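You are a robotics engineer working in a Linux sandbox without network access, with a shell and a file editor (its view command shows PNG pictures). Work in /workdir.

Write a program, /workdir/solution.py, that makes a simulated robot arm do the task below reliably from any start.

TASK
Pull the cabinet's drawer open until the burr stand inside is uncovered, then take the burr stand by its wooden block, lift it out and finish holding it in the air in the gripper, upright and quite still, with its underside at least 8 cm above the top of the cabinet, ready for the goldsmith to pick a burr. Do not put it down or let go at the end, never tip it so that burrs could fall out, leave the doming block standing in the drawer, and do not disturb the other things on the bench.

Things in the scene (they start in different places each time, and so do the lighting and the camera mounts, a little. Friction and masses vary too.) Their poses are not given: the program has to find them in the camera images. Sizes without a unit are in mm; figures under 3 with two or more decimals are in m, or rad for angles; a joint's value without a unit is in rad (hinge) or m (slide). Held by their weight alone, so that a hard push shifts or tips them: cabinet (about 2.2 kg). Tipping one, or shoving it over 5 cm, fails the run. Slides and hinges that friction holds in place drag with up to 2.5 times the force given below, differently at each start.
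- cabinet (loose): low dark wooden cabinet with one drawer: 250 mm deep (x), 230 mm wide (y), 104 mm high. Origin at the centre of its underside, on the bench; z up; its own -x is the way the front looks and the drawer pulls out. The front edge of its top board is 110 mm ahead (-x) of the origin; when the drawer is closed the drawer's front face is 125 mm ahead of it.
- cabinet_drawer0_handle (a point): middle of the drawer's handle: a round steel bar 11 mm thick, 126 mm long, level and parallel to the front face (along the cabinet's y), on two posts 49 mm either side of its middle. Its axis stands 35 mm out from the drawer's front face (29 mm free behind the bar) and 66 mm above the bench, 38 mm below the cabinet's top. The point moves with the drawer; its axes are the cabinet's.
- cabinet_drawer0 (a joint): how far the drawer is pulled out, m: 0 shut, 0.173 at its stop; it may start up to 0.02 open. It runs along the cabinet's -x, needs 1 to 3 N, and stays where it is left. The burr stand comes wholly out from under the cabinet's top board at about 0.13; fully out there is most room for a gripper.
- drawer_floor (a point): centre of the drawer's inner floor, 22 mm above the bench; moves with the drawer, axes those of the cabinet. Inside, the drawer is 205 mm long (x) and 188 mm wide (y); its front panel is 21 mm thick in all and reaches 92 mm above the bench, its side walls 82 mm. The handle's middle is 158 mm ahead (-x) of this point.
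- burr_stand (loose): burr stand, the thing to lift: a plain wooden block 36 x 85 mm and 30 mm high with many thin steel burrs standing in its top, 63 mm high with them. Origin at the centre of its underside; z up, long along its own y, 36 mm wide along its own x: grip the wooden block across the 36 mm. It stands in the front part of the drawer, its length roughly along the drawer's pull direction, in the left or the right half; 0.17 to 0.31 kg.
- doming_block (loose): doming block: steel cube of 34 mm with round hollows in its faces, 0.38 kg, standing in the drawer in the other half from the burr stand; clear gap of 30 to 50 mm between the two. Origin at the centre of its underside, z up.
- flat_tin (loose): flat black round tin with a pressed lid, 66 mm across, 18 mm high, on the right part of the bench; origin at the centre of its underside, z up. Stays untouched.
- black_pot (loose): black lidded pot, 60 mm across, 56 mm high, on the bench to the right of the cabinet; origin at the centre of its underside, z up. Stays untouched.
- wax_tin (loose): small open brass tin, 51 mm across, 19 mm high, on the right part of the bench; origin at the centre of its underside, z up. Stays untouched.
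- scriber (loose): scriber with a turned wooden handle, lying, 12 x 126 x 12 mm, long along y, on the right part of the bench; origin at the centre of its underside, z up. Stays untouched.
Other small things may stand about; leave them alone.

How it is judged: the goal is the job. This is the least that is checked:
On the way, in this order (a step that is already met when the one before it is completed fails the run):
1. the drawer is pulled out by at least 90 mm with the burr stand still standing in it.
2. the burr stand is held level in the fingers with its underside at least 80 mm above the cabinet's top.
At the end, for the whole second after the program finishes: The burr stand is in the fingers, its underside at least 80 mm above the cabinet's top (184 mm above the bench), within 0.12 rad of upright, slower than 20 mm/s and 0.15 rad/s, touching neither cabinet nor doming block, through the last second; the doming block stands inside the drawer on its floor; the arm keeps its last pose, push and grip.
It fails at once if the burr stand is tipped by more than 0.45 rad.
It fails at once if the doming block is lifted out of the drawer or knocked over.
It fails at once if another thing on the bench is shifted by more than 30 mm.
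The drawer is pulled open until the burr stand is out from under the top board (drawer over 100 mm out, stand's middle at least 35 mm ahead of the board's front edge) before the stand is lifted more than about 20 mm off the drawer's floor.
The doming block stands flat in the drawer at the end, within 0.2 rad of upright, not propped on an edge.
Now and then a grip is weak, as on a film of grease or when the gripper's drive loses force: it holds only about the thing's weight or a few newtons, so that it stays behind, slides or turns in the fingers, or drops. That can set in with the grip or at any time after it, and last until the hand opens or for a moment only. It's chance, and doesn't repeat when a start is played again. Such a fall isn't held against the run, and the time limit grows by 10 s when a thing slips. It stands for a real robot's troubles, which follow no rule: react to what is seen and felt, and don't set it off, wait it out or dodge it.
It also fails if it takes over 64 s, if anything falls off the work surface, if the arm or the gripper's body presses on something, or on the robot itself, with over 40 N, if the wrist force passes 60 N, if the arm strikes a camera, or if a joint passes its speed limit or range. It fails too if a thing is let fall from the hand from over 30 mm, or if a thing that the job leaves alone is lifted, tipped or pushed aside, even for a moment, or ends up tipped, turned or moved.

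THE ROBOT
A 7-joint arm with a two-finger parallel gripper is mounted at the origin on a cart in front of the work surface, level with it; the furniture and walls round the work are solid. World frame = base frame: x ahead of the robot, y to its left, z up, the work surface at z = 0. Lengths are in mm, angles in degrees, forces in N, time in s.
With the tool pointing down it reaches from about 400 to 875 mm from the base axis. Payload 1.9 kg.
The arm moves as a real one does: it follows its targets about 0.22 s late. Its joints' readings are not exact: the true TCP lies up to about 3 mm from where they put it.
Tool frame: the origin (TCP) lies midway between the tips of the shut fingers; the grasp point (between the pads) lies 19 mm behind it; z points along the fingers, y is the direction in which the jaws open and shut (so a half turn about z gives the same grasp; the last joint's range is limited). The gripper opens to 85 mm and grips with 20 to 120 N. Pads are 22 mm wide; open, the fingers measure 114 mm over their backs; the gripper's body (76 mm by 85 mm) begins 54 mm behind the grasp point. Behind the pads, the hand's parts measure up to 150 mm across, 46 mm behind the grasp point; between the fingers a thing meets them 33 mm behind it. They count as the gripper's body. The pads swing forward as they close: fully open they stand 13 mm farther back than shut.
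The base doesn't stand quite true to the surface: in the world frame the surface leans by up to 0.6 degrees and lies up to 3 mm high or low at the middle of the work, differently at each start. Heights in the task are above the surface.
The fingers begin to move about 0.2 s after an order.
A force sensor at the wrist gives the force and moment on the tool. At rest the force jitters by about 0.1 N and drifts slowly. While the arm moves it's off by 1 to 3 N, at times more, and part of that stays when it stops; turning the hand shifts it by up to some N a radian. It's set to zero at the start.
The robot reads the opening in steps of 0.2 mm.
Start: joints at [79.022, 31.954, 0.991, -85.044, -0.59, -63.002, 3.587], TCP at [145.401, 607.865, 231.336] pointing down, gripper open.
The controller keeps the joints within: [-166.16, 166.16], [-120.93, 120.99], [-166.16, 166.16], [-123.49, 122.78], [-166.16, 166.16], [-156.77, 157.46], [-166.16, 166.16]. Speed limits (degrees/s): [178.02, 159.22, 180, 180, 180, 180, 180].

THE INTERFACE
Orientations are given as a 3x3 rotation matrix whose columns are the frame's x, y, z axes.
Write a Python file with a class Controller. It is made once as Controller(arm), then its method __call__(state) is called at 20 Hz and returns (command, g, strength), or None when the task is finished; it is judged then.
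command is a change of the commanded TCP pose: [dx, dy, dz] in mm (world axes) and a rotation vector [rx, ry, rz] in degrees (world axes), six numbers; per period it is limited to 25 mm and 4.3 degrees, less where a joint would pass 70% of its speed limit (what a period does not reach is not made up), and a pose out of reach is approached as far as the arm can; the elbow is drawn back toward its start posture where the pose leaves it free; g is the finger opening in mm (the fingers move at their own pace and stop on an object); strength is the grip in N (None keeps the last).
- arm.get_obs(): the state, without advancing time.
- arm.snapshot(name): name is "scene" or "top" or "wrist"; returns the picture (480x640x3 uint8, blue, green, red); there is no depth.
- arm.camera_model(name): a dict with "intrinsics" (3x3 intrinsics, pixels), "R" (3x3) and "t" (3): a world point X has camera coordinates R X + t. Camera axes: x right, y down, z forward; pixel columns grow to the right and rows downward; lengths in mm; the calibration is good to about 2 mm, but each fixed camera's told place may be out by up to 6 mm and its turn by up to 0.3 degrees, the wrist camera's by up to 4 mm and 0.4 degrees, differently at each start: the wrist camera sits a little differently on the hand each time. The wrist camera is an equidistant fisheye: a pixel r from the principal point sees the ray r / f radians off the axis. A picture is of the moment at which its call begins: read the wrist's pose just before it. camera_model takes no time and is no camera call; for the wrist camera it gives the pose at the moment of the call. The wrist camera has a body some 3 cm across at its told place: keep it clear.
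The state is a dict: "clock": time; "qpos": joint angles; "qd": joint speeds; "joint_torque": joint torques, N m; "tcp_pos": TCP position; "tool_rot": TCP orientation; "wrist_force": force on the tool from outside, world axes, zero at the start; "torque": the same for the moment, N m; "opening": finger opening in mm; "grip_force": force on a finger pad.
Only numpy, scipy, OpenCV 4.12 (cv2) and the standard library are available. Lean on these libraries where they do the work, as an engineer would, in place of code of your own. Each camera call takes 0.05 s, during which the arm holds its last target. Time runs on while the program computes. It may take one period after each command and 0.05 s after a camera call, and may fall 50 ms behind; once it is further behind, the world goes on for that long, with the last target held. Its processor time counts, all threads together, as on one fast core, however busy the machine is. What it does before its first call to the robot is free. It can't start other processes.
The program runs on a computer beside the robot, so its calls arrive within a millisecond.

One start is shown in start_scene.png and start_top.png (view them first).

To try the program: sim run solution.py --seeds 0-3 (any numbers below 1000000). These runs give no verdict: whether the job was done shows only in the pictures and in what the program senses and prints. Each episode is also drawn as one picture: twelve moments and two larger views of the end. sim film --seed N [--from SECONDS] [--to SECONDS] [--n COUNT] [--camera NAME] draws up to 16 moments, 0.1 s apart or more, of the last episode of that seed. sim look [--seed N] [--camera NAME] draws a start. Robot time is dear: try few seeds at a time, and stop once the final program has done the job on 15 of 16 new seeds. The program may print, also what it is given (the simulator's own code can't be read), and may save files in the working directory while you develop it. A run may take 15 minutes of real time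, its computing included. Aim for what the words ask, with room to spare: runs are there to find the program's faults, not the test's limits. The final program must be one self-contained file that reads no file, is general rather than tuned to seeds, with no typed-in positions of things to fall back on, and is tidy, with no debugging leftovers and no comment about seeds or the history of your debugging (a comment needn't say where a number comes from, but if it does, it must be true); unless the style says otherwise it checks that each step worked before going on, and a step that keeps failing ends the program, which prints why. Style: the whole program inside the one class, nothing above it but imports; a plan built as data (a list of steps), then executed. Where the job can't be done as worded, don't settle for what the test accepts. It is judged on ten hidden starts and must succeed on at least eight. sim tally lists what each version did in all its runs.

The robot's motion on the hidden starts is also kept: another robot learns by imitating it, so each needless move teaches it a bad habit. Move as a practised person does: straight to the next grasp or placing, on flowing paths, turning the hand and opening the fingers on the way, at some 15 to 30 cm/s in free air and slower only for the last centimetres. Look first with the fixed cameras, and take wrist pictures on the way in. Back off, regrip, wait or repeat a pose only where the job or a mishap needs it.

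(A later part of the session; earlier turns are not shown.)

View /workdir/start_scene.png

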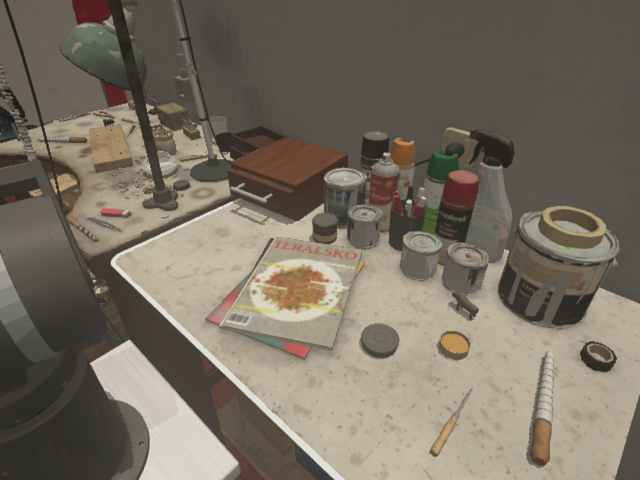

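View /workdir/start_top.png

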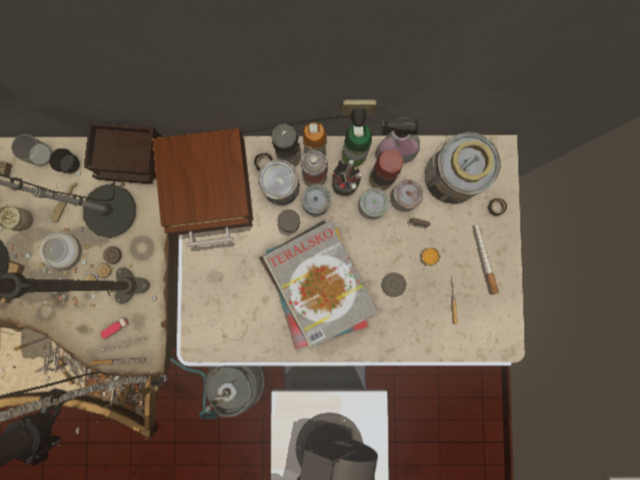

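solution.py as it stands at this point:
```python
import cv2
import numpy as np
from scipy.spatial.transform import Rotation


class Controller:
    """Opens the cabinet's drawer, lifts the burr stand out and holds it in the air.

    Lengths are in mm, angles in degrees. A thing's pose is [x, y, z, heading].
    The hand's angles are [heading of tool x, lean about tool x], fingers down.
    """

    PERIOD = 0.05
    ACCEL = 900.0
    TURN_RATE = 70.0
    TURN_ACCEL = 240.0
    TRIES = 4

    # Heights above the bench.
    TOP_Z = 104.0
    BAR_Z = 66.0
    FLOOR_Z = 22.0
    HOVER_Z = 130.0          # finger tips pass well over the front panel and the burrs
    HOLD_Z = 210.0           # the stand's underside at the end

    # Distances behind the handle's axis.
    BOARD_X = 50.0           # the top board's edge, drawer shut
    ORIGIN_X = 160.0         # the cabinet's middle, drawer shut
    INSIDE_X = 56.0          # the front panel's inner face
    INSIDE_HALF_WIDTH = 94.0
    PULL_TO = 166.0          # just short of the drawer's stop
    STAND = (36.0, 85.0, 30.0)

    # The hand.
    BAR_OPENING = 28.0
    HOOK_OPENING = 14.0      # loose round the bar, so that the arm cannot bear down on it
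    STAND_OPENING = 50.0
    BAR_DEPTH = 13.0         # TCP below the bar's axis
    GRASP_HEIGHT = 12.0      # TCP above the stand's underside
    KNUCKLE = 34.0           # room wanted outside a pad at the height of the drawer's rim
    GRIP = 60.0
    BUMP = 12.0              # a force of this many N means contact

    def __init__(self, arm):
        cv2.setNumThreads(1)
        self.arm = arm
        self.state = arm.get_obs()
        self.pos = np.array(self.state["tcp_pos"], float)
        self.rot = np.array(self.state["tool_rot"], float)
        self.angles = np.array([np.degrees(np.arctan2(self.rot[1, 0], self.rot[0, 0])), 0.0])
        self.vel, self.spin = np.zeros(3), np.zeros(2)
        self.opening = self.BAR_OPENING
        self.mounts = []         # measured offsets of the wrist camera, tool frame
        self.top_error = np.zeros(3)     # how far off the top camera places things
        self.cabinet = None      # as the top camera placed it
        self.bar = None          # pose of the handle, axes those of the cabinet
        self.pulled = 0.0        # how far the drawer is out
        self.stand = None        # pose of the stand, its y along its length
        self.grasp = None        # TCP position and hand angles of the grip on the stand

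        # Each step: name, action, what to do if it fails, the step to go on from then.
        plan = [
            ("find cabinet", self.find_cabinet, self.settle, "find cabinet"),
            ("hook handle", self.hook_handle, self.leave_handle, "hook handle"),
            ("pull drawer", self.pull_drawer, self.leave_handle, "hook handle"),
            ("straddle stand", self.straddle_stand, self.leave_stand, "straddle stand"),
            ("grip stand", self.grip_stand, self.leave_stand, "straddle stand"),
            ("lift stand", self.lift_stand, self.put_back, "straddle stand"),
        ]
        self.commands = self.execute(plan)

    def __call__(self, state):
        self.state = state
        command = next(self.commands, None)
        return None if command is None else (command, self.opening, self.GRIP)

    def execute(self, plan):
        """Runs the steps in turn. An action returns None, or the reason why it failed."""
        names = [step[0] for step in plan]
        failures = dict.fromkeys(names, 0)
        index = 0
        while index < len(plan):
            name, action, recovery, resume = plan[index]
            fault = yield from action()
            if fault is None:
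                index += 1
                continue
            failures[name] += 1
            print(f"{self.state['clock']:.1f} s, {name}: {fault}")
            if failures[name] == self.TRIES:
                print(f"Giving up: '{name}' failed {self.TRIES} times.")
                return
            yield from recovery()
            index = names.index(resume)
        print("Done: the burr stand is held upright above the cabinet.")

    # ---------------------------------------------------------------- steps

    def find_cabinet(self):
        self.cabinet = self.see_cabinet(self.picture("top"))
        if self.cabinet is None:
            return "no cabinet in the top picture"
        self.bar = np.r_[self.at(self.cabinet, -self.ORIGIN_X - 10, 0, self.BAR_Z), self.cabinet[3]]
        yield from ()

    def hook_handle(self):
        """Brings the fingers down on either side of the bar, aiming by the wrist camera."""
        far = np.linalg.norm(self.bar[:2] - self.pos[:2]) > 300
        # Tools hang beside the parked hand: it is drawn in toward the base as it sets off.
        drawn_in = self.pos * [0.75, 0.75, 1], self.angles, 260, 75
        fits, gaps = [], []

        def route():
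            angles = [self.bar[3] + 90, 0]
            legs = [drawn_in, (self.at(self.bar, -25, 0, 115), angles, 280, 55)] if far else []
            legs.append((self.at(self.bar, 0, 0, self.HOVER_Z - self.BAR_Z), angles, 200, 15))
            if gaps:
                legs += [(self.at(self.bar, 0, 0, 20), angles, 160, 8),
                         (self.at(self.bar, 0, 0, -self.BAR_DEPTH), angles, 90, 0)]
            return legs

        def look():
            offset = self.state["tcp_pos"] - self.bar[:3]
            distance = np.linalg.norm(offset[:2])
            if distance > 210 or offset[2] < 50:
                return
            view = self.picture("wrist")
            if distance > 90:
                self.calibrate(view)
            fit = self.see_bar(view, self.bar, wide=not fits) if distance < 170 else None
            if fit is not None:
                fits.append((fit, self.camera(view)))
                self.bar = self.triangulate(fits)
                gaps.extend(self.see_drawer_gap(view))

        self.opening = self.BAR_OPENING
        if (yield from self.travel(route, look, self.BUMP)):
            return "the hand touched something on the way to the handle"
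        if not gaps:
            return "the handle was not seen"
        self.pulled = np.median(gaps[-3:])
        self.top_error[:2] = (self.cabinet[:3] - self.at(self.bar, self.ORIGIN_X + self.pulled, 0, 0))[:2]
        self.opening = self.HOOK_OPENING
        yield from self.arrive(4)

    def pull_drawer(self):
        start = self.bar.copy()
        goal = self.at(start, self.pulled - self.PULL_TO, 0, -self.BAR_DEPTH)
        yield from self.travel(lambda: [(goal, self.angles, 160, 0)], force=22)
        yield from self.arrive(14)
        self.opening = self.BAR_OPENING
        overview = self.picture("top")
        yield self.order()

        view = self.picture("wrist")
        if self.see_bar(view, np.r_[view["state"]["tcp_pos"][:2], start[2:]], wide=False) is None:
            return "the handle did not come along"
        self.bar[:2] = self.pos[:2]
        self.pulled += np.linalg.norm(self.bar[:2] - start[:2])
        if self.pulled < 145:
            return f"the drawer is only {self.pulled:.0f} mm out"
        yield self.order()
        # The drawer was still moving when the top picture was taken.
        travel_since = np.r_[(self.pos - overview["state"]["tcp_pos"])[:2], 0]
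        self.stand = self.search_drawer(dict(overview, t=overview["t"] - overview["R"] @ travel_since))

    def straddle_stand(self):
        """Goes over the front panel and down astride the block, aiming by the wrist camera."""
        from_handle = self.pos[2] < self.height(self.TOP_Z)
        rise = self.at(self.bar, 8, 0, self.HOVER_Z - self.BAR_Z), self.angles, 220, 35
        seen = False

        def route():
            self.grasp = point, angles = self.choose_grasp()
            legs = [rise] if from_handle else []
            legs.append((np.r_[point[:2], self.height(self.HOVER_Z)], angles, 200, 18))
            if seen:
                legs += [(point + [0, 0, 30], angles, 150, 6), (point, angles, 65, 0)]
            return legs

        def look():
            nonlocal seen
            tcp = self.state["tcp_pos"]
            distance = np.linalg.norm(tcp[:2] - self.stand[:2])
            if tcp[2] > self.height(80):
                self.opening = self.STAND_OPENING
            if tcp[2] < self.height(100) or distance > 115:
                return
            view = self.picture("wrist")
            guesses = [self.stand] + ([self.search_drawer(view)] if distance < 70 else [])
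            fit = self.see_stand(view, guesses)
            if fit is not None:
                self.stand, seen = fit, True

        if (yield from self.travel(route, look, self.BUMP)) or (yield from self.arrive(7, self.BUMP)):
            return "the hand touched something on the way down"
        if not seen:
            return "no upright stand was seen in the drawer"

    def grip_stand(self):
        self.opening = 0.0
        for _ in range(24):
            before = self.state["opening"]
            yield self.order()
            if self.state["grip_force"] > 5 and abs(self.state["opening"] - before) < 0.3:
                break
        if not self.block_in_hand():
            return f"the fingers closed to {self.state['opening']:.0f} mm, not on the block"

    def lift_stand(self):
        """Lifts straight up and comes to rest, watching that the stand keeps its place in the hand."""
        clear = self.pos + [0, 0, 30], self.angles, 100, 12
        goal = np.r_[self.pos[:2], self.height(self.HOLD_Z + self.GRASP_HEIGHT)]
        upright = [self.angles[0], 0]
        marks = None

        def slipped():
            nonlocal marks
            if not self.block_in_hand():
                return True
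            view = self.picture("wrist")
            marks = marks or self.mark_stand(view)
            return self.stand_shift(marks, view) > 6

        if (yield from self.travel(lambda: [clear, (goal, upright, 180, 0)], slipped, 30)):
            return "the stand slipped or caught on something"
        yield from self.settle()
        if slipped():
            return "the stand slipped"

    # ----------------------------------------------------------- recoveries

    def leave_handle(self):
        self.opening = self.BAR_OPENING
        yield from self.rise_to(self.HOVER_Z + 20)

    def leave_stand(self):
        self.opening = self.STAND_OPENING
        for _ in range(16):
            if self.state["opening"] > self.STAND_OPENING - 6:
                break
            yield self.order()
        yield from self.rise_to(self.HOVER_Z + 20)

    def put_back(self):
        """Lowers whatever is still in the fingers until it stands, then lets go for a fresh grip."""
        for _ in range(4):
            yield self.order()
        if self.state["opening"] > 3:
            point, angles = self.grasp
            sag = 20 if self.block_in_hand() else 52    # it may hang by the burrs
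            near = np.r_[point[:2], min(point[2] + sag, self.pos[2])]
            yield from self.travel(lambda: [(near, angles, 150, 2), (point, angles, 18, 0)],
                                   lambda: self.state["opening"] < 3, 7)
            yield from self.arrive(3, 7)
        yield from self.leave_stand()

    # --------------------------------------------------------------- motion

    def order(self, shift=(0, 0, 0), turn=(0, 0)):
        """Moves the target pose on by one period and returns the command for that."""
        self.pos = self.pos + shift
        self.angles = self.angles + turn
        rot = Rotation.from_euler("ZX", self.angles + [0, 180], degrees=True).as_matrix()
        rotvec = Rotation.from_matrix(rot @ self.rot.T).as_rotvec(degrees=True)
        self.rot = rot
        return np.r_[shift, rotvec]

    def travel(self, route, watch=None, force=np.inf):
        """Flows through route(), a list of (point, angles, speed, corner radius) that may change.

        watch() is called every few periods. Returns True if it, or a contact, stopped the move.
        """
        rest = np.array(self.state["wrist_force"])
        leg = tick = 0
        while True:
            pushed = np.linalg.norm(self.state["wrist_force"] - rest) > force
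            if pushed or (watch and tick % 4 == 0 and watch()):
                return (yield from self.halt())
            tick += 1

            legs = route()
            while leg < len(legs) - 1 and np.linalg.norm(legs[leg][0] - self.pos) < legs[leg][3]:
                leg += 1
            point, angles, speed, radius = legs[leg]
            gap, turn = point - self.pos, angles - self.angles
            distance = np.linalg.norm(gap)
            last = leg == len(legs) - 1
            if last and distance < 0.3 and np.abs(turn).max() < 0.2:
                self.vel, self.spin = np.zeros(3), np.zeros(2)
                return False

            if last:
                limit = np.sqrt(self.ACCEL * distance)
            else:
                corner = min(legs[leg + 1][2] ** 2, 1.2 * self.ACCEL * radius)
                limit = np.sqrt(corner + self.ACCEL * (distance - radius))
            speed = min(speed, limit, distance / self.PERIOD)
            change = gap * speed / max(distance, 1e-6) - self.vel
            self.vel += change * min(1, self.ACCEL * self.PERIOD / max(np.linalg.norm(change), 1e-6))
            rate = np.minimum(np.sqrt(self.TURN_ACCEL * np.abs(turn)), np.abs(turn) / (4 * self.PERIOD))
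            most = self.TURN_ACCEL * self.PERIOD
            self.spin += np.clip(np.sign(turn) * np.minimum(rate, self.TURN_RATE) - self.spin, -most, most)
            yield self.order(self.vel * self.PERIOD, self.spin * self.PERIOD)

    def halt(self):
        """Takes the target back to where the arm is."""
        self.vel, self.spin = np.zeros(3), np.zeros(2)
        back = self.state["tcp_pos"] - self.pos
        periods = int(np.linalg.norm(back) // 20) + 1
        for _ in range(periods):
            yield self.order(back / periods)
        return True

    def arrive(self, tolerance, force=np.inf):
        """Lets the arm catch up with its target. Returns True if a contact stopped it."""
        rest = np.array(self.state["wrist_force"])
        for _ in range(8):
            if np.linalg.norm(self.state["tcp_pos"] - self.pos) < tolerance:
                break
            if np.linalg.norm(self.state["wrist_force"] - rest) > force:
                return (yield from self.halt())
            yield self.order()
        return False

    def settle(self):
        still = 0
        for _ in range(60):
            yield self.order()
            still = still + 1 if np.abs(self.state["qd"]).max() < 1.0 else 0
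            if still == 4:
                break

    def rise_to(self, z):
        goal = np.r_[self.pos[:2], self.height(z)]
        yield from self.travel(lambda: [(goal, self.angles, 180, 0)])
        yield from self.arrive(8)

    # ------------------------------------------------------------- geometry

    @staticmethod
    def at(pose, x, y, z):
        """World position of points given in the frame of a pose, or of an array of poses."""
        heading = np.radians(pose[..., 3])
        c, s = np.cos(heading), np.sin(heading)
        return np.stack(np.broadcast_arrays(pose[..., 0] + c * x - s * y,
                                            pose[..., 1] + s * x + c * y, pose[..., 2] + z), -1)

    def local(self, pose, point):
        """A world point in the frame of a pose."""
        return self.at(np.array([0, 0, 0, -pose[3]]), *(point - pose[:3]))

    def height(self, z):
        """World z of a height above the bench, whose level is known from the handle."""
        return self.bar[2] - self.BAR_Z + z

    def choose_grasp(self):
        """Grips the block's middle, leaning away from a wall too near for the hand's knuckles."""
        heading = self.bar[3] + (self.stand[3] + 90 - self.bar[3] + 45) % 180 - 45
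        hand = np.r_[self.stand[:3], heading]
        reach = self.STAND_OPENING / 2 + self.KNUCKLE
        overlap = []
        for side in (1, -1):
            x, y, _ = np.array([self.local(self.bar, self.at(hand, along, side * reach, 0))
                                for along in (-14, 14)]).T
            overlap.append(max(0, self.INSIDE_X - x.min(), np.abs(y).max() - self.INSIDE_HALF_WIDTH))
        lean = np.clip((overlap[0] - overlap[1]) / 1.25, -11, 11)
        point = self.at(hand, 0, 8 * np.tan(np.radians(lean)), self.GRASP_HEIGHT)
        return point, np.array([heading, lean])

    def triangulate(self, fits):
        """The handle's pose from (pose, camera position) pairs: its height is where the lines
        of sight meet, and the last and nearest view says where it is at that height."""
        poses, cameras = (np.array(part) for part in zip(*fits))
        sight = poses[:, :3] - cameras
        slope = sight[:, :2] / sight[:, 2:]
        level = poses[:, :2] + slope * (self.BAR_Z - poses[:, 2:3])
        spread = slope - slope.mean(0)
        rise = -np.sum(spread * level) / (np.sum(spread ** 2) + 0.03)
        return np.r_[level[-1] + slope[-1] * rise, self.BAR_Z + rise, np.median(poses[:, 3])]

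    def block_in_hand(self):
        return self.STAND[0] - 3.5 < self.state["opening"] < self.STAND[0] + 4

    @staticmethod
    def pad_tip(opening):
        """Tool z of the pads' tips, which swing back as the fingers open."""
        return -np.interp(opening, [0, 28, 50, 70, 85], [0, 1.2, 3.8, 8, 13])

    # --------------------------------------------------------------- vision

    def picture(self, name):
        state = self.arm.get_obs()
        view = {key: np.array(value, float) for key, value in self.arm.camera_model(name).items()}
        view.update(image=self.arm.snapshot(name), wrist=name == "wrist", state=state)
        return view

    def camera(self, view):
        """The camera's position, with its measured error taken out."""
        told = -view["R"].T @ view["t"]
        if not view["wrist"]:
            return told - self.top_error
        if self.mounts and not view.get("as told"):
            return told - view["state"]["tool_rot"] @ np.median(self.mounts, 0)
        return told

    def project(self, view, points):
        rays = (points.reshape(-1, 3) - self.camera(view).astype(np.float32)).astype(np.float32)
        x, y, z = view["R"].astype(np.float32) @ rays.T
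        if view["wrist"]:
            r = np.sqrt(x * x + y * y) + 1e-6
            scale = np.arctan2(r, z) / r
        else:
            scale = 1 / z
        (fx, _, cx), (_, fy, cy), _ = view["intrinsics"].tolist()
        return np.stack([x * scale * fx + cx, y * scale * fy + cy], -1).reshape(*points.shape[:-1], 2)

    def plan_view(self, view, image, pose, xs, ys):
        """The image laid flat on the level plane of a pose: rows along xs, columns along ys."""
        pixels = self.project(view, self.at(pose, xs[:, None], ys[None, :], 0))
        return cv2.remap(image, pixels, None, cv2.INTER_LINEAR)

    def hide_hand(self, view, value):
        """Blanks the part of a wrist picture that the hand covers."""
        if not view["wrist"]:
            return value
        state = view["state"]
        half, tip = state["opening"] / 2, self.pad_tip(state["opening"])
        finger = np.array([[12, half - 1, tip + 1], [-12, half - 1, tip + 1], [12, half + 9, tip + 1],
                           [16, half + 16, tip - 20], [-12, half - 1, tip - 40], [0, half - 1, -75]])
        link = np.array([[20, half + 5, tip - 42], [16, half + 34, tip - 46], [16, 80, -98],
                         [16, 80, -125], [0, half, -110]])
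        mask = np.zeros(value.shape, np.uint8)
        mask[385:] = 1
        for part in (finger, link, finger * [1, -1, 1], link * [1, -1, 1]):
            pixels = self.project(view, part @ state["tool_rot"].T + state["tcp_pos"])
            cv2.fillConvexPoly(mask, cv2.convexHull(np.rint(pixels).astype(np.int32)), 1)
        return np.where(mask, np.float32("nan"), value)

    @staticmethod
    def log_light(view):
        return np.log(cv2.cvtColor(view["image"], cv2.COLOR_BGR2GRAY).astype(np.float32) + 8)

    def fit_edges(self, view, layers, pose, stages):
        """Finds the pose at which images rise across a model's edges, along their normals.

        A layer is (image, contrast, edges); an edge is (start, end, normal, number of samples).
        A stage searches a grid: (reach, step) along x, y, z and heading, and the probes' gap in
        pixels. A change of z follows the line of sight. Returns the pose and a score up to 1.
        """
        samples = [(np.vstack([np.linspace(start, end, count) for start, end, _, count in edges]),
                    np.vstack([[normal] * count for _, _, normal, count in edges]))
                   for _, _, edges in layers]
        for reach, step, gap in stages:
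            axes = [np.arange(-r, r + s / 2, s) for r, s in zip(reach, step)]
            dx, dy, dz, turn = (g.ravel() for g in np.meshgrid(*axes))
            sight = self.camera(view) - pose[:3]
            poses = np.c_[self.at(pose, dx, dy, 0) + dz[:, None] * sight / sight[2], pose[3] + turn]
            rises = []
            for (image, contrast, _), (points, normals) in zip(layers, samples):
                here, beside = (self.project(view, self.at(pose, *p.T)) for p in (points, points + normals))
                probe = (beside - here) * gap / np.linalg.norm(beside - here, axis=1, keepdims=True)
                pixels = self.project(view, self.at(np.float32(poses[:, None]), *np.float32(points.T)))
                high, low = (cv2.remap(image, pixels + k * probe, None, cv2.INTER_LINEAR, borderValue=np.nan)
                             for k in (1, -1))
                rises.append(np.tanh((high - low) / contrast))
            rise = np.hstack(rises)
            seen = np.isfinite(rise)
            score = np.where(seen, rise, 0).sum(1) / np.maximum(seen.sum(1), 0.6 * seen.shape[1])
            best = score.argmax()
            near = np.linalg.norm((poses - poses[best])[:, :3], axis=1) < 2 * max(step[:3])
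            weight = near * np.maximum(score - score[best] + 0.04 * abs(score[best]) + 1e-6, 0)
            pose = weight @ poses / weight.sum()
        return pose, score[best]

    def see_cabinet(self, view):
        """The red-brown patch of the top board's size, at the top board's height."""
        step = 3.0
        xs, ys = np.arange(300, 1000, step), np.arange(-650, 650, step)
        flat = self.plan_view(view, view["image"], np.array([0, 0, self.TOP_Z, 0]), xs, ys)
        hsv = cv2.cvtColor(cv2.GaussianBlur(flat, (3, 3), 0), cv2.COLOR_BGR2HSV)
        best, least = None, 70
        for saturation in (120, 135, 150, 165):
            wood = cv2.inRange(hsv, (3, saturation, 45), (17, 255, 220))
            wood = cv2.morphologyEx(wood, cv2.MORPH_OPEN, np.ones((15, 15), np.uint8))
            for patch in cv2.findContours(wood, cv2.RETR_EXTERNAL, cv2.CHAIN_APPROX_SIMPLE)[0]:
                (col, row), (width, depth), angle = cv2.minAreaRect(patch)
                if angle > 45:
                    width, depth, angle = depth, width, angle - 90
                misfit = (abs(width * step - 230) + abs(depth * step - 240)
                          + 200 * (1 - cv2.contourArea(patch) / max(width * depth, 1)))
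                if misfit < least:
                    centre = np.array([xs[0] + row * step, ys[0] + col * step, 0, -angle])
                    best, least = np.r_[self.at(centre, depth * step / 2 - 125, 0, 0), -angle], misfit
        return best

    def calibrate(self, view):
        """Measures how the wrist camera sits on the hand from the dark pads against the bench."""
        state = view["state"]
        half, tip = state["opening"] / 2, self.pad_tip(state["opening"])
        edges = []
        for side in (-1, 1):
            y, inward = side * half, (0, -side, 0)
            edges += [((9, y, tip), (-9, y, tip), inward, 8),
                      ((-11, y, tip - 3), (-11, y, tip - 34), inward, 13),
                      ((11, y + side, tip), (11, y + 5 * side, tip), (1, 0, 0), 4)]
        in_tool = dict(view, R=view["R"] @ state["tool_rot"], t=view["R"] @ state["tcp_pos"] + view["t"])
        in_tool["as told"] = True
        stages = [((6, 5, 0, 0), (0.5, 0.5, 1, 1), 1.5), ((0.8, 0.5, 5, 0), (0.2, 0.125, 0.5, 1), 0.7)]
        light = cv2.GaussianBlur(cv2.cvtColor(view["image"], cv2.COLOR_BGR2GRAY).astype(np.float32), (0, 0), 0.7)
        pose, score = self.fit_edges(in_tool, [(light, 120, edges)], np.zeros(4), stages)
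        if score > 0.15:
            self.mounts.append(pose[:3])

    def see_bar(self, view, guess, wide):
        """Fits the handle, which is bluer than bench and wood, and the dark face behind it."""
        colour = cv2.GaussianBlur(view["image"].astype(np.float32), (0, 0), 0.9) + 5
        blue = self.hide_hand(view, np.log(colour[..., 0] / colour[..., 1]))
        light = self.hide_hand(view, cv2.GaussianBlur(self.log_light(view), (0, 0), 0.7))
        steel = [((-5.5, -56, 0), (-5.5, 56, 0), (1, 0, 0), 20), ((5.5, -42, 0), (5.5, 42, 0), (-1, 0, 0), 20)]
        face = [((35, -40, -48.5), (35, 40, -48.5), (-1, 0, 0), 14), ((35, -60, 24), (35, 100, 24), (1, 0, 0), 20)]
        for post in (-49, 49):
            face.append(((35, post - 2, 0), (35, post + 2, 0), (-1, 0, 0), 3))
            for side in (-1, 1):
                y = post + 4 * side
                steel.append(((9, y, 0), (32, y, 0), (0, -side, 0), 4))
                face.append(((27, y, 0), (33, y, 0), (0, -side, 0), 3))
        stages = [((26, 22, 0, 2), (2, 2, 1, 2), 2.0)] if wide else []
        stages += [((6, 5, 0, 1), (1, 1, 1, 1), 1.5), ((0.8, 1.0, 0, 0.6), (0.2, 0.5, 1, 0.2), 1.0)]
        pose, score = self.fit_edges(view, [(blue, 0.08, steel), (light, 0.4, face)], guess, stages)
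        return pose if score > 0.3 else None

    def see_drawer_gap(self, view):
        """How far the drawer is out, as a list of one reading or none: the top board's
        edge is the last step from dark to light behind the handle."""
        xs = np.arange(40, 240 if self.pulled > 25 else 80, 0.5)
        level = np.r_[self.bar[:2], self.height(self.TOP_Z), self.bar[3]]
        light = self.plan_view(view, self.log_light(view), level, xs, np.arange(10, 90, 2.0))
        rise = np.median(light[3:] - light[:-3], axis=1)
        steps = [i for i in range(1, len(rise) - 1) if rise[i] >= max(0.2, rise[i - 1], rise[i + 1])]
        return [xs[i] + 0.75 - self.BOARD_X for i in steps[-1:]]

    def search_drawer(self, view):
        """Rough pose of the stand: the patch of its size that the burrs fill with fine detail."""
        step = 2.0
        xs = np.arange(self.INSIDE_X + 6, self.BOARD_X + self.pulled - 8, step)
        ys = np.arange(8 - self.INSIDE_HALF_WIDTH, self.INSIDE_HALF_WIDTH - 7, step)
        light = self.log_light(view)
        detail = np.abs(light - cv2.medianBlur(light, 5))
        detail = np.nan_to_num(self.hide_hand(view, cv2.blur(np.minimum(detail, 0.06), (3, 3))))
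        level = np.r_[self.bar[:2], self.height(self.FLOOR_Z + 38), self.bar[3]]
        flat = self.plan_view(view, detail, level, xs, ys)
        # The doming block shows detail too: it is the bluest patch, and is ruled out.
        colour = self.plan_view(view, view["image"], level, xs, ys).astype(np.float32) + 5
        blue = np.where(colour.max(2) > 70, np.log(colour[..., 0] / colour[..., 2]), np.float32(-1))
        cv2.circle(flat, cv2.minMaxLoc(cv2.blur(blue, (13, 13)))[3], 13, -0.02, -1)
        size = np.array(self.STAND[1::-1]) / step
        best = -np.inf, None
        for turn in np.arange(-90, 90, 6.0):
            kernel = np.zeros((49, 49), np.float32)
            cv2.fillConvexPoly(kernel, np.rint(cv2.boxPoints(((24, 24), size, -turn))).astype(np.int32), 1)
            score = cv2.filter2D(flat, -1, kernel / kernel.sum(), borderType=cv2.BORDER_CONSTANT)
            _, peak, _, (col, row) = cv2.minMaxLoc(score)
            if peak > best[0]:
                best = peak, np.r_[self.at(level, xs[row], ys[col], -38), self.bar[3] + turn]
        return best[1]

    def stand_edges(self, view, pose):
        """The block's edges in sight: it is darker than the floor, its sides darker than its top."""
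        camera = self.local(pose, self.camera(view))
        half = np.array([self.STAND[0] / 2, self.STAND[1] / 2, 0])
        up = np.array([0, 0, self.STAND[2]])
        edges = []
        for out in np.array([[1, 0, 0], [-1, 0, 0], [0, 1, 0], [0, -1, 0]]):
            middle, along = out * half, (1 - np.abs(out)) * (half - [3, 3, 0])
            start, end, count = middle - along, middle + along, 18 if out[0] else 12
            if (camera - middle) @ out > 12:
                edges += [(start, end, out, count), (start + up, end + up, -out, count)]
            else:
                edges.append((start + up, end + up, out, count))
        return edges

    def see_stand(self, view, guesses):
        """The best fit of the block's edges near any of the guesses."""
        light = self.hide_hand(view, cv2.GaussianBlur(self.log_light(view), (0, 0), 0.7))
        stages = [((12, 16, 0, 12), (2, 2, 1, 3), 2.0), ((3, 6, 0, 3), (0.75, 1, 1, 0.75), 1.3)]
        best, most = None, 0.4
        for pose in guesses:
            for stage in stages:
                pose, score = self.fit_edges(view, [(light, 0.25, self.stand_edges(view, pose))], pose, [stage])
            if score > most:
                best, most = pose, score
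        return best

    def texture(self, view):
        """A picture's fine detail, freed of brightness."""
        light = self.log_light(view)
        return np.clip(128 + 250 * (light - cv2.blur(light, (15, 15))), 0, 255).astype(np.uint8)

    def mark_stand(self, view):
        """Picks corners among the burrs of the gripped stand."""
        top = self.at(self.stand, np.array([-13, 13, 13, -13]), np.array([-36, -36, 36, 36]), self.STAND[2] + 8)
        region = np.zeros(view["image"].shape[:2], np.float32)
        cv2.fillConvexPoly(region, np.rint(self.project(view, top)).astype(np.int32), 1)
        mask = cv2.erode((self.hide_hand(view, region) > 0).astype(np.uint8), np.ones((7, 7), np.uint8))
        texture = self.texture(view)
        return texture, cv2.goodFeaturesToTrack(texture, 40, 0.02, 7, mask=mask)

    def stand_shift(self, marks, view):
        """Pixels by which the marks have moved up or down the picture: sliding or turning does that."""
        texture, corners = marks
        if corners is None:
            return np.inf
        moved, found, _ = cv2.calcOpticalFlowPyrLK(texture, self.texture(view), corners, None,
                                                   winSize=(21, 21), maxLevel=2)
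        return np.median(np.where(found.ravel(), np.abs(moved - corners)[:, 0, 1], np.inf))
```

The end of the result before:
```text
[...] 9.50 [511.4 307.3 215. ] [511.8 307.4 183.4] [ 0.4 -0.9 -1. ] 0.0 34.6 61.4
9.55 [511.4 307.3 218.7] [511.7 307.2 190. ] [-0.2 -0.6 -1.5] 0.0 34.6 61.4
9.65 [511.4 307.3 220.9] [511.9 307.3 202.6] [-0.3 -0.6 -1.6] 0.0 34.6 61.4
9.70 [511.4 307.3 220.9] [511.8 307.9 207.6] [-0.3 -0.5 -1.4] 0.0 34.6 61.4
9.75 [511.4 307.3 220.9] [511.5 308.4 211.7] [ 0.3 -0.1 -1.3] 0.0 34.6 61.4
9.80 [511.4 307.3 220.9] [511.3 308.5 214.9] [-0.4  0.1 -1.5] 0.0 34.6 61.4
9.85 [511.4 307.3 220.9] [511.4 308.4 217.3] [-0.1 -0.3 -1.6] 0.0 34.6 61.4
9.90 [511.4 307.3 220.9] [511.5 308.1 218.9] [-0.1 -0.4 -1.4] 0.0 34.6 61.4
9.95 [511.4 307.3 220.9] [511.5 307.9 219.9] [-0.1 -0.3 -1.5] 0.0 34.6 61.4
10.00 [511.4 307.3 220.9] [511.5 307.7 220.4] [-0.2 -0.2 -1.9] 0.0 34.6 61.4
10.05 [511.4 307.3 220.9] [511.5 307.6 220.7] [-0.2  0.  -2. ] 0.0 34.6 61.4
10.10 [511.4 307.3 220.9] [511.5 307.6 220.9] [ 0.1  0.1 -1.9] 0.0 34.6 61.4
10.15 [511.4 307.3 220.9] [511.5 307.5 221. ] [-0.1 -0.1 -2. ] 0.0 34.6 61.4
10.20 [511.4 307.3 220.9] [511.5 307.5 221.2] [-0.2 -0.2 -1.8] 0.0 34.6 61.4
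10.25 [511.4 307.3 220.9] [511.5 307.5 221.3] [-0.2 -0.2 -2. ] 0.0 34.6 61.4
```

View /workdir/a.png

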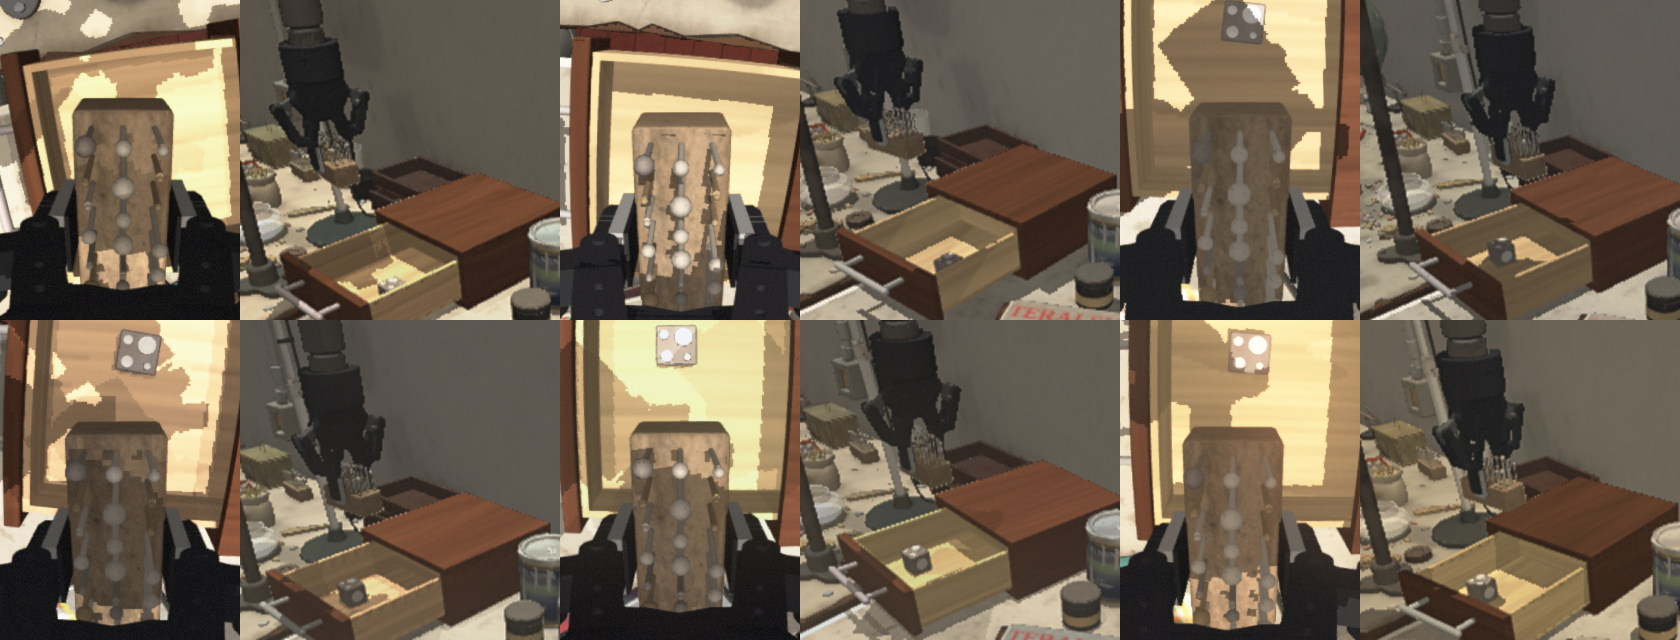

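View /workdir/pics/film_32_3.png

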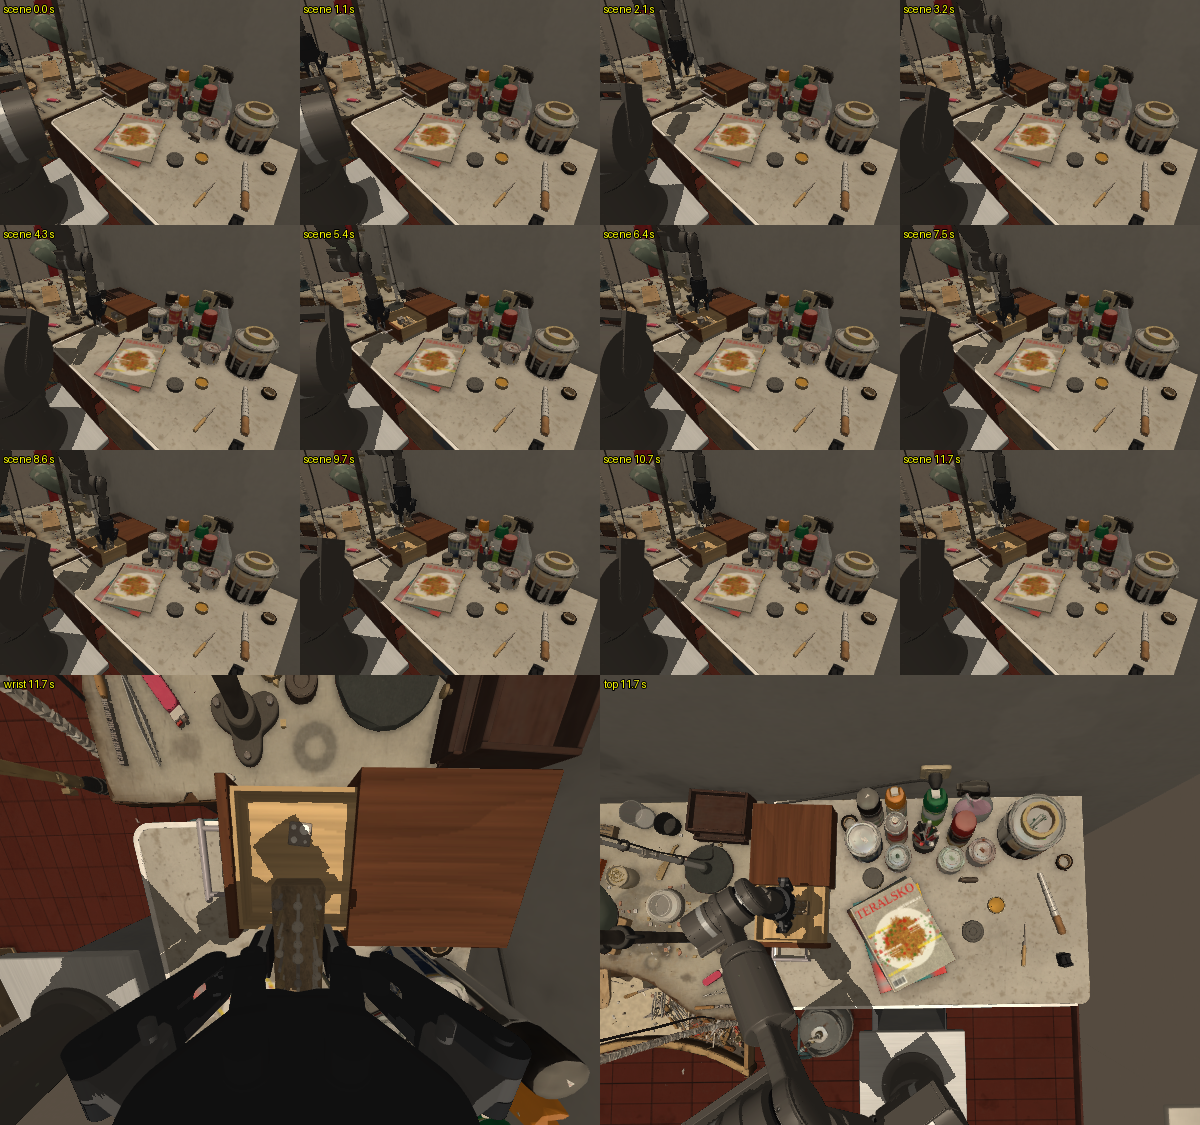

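```bash
cd /workdir; python3 - <<'E'
s=open('solution.py').read()
def rep(a,b):
    global s
    assert a in s,a
    s=s.replace(a,b)
rep("        self.pulled = 0.0        # how far the drawer is out\n","        self.shut = None         # the handle's pose if the drawer were shut\n")
a=s.index("    def hook_handle(");b=s.index("        yield self.order()\n        # The drawer was still")
s=s[:a]+'''    def hook_handle(self):
        """Brings the fingers down on either side of the bar, aiming by the wrist camera."""
        far = np.linalg.norm(self.bar[:2] - self.pos[:2]) > 300
        # Tools hang beside the parked hand: it is drawn in toward the base as it sets off.
        drawn_in = self.pos * [0.75, 0.75, 1], self.angles, 260, 75
        fits, gaps = [], []

        def known():
            return bool(fits) and (bool(gaps) or self.shut is not None)

        def route():
            angles = [self.bar[3] + 90, 0]
            legs = [drawn_in, (self.at(self.bar, -25, 0, 115), angles, 280, 55)] if far else []
            legs.append((self.at(self.bar, 0, 0, self.HOVER_Z - self.BAR_Z), angles, 200, 15))
            if known():
                legs += [(self.at(self.bar, 0, 0, 20), angles, 160, 8),
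                         (self.at(self.bar, 0, 0, -self.BAR_DEPTH), angles, 90, 0)]
            return legs

        def look():
            offset = self.state["tcp_pos"] - self.bar[:3]
            distance = np.linalg.norm(offset[:2])
            if distance > 210 or offset[2] < 50:
                return
            view = self.picture("wrist")
            if far and distance > 90:
                self.calibrate(view)
            reach = 0 if fits else 26 if self.shut is None else 96
            fit = self.see_bar(view, self.bar, reach) if distance < 170 else None
            if fit is None:
                return
            fits.append((fit, self.camera(view)))
            self.bar = self.triangulate(fits) if self.shut is None else fit
            gap = self.see_drawer_gap(view)
            if gap is not None:
                gaps.append(gap)

        self.opening = self.BAR_OPENING
        if (yield from self.travel(route, look, self.BUMP)):
            return "the hand touched something on the way to the handle"
        if not known():
            return "the handle was not seen"
        if self.shut is None:
            self.shut = np.r_[self.at(self.bar, np.median(gaps), 0, 0), self.bar[3]]
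            self.top_error[:2] = (self.cabinet[:3] - self.at(self.shut, self.ORIGIN_X, 0, 0))[:2]
        self.opening = self.HOOK_OPENING
        yield from self.arrive(4)

    def pull_drawer(self):
        goal = self.at(self.bar, self.pulled() - self.PULL_TO, 0, -self.BAR_DEPTH)
        yield from self.travel(lambda: [(goal, self.angles, 160, 0)], force=22)
        yield from self.arrive(14)
        self.opening = self.BAR_OPENING
        overview = self.picture("top")
        yield self.order()

        view = self.picture("wrist")
        if self.see_bar(view, np.r_[view["state"]["tcp_pos"][:2], self.bar[2:]], 0) is None:
            self.bar[:2] = (self.bar[:2] + self.pos[:2]) / 2    # it is somewhere in between
            return "the handle did not come along"
        self.bar[:2] = self.pos[:2]
        if self.pulled() < 150:
            return f"the drawer is only {self.pulled():.0f} mm out"
'''+s[b:]
rep("def see_bar(self, view, guess, wide):","def see_bar(self, view, guess, reach):")
rep('''and the dark face behind it."""''','''and the dark face behind it.

        reach is how far off the guess may be along the pull; 0 if it is nearly right.
        """''')
rep("stages = [((26, 22, 0, 2), (2, 2, 1, 2), 2.0)] if wide else []","stages = [((reach, 22, 0, 2), (2, 2, 1, 2), 2.0)] if reach else []")
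a=s.index("    def see_drawer_gap(");b=s.index("    def search_drawer(")
s=s[:a]+'''    def see_drawer_gap(self, view):
        """How far the drawer stands ajar: the top board's edge is the last step from dark to light."""
        xs = np.arange(self.BOARD_X - 10, self.BOARD_X + 30, 0.5)
        level = np.r_[self.bar[:2], self.height(self.TOP_Z), self.bar[3]]
        light = self.plan_view(view, self.log_light(view), level, xs, np.arange(10, 90, 2.0))
        rise = np.median(light[3:] - light[:-3], axis=1)
        steps = [i for i in range(1, len(rise) - 1) if rise[i] >= max(0.2, rise[i - 1], rise[i + 1])]
        return xs[steps[-1]] + 0.75 - self.BOARD_X if steps else None

'''+s[b:]
rep("self.BOARD_X + self.pulled - 8","self.BOARD_X + self.pulled() - 8")
rep('''    def choose_grasp(self):''','''    def pulled(self):
        """How far the drawer is out."""
        return -self.local(self.shut, self.bar[:3])[0]

    def choose_grasp(self):''')
rep('''            overlap.append(max(0, self.INSIDE_X - x.min(), np.abs(y).max() - self.INSIDE_HALF_WIDTH))''','''            overlap.append(max(0, self.INSIDE_X - x.min(), x.max() - board,
                               np.abs(y).max() - self.INSIDE_HALF_WIDTH))''')
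rep("        overlap = []\n","        board = self.BOARD_X + self.pulled() - 5    # the hand is wider at the board's height\n        overlap = []\n")
rep("best, most = None, 0.4","best, most = None, 0.33")
rep('''    def block_in_hand(self):
        return self.STAND[0] - 3.5 < self.state["opening"] < self.STAND[0] + 4
''','''    def grip_fault(self):
        """What the fingers feel to be wrong with the grip on the block, or None."""
        if abs(self.state["opening"] - self.STAND[0]) > 3.5:
            return f"the fingers are {self.state['opening']:.0f} mm apart, not on the block"
        if self.state["grip_force"] < self.GRIP / 3:
            return f"the grip is weak, {self.state['grip_force']:.0f} N"
''')
rep('''        if not self.block_in_hand():
            return f"the fingers closed to {self.state['opening']:.0f} mm, not on the block"
''','''        return self.grip_fault()
''')
a=s.index("        marks = None\n");b=s.index("    # ----------------------------------------------------------- recov")
s=s[:a]+'''        marks = fault = None

        def check():
            nonlocal marks, fault
            fault = self.grip_fault()
            if fault is None:
                view = self.picture("wrist")
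                marks = marks or self.mark_stand(view)
                if self.stand_shift(marks, view) > 6:
                    fault = "the stand has moved in the fingers"
            return fault

        if (yield from self.travel(lambda: [clear, (goal, upright, 180, 0)], check, 30)):
            return fault or "the stand caught on something"
        yield from self.settle()
        return check()

'''+s[b:]
a=s.index("        for _ in range(4):\n            yield self.order()\n        if self.state[\"opening\"] > 3");b=s.index("        yield from self.leave_stand()\n\n    # ---")
s=s[:a]+'''        point, angles = self.grasp
        near = np.r_[point[:2], min(point[2] + 50, self.pos[2])]    # it may hang by the burrs

        def empty():
            return self.state["opening"] < 3

        if not (yield from self.travel(lambda: [(near, angles, 170, 0)], empty, 25)):
            if not (yield from self.travel(lambda: [(point, angles, 18, 0)], empty, 8)):
                yield from self.arrive(2.5, 8)
'''+s[b:]
rep('''            while leg < len(legs) - 1 and np.linalg.norm(legs[leg][0] - self.pos) < legs[leg][3]:
                leg += 1
            point, angles, speed, radius = legs[leg]
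            gap, turn = point - self.pos, angles - self.angles
            distance = np.linalg.norm(gap)
            last = leg == len(legs) - 1
            if last and distance < 0.3''','''            point, angles, speed, radius = legs[leg]
            gap, turn = point - self.pos, angles - self.angles
            distance = np.linalg.norm(gap)
            stop = leg == len(legs) - 1 or np.abs(turn).max() > 10    # a corner waits for a long turn
            if not stop and distance < radius:
                leg += 1
                continue
            if stop and distance < 0.3''')
rep("            if last:\n","            if stop:\n")
rep('''            tick += 1

''','''            tick += 1

''')
open('solution.py','w').write(s)
s=open('wrap.txt').read()
s=s.replace("'pulled','mounts'","'shut','mounts'").replace("%s.pulled,","%s.pulled(),").replace("np.array(r),0)","np.array([r]),0)")
open('wrap.txt','w').write(s)
E
cat > inj.txt <<'E'

_Logged = Controller
class Controller(_Logged):
    MODE = 'XXX'
    done = False
    def stand_shift(s, m, view):
        r = _Logged.stand_shift(s, m, view)
        if s.MODE in ('slip',) and not s.done and view['state']['tcp_pos'][2] > 110:
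            s.done = True; return 9
        return r
    def see_bar(s, view, guess, reach):
        return _Logged.see_bar(s, view, guess, reach)
    def order(s, *a):
        return _Logged.order(s, *a)
    def pull_drawer(s):
        if s.MODE == 'pull' and not s.done:
            s.done = True
            g = s.at(s.bar, -50, 0, -13)
            yield from s.travel(lambda: [(g, s.angles, 160, 0)]); yield from s.arrive(3)
            s.opening = 28; yield from s.settle()
            s.bar[:2] = s.at(s.bar, -80, 0, 0)[:2]
            yield from s.rise_to(150)
            g2 = s.at(s.bar, -80, 0, 84)
            yield from s.travel(lambda: [(g2, s.angles, 160, 0)])
            return 'injected'
        return (yield from _Logged.pull_drawer(s))
    def lift_stand(s):
        if s.MODE == 'long' and not s.done:
            s.done = True
            p = s.pos.copy(); up = p + [0, 0, 80]; a = s.angles.copy(); b = a - [85, 0]
            yield from s.travel(lambda: [(up, a, 100, 0)])
            yield from s.travel(lambda: [(up, b, 100, 0)]); yield from s.settle()
            yield from s.travel(lambda: [(p + [0, 0, 15], b, 100, 3), (p, b, 20, 0)], None, 10); yield from s.settle()
            yield from s.leave_stand()
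            q = s.at(s.bar, 0, 0, 70)
            yield from s.travel(lambda: [(q, [s.bar[3] + 90, 0], 200, 0)])
            q2 = s.at(s.bar, 0, 0, 30)
            yield from s.travel(lambda: [(q2, [s.bar[3] + 90, 0], 200, 0)]); yield from s.settle()
            s.stand = s.search_drawer(s.picture('top')); print('top', s.stand, s.state['clock'])
            print((yield from s.straddle_stand()), (yield from s.grip_stand()))
        return (yield from _Logged.lift_stand(s))
E
for m in slip pull long; do (cat solution.py wrap.txt; sed "s/XXX/$m/" inj.txt) > dev_$m.py; done
(cat solution.py wrap.txt; echo "Controller.INSIDE_X=74.0") > dev_lean.py
sim run dev_slip.py --seeds 8; sim run dev_pull.py --seeds 9; sim run dev_long.py --seeds 2;  sim run dev_lean.py --seeds 1
```

```text
seed 8: ran (19.35 s)
  peaks (forces smoothed over 0.04 s; joint_speed as a share of its limit): {'wrist_N': 13.97, 'joint_speed': 0.3}
  printed:
    9.1 s, lift stand: the stand has moved in the fingers
    Done: the burr stand is held upright above the cabinet.
    tag 428.0 mount [-1.3 -1.4 -2.5] bar [357.1 326.1  67.2   3.6] pulled 166 stand [141.2  39.4] -7 lean 0.0
    end open 34.6 F [ 0.2  0.3 -2.5] z 224 shift [0.  0.  0.1 0.1 0.1 0.  0.  0.1 0.1 0.1 0.1 0.1 0.1] stand scores [0.68, 0.73, 0.78, 0.76, 0.72, 0.72, 0.73, 0.71, 0.76, 0.75, 0.75, 0.72, 0.75, 0.73, 0.73, 0.72] min bar 0.61
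seed 8 drawn, picture: /workdir/pics/film_33_8.png
1 run
seed 9: ran (16.35 s)
  peaks (forces smoothed over 0.04 s; joint_speed as a share of its limit): {'wrist_N': 12.77, 'joint_speed': 0.26}
  printed:
    6.5 s, pull drawer: injected
    Done: the burr stand is held upright above the cabinet.
    tag 431.3 mount [-0.6  1.6 -2.3] bar [371.  341.8  66.2  -0.7] pulled 166 stand [139.3 -39.6] -1 lean 0.0
    end open 34.6 F [-0.1 -0.2 -2.5] z 223 shift [0.  0.  0.1 0.5 0.4 0.1 0.4 0.4] stand scores [0.73, 0.74, 0.75, 0.75, 0.67, 0.69, 0.62, 0.64] min bar 0.43
seed 9 drawn, picture: /workdir/pics/film_34_9.png
1 run
seed 2: ran (31.7 s)
  peaks (forces smoothed over 0.04 s; joint_speed as a share of its limit): {'wrist_N': 14.78, 'joint_speed': 0.34}
  printed:
    top [492.06978489 370.22088162  25.84394733 -76.08016585] 22.4
    None None
    Done: the burr stand is held upright above the cabinet.
    tag 431.5 mount [-3.4  0.6 -0.9] bar [367.2 334.   69.8   1.9] pulled 166 stand [128.2  39. ] -80 lean 4.4
    end open 34.6 F [-0.1 -0.6 -1.7] z 227 shift [0.  0.5 0.8 0.5 0.5 0.5 1.  1.1] stand scores [0.71, 0.79, 0.77, 0.71, 0.68, 0.69, 0.7, 0.65, 0.67, 0.68, 0.66, 0.66, 0.64, 0.57, 0.57, 0.61, 0.58, 0.6, 0.57] min bar 0.55
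seed 2 drawn, picture: /workdir/pics/film_35_2.png
1 run
seed 1: ran (11.75 s)
  peaks (forces smoothed over 0.04 s; joint_speed as a share of its limit): {'wrist_N': 13.67, 'joint_speed': 0.32}
  printed:
    Done: the burr stand is held upright above the cabinet.
    tag 459.1 mount [-2.  -2.7 -2.4] bar [369.5 310.3  66.    6. ] pulled 166 stand [122.4 -38.6] 1 lean 8.7
    end open 35.5 F [ 0.5  0.3 -1.8] z 223 shift [0.  0.  0.2 0.2 0.2 0.2 0.2 0.2] stand scores [0.64, 0.65, 0.66, 0.61, 0.6, 0.5, 0.48] min bar 0.41
seed 1 drawn, picture: /workdir/pics/film_36_1.png
1 run
```

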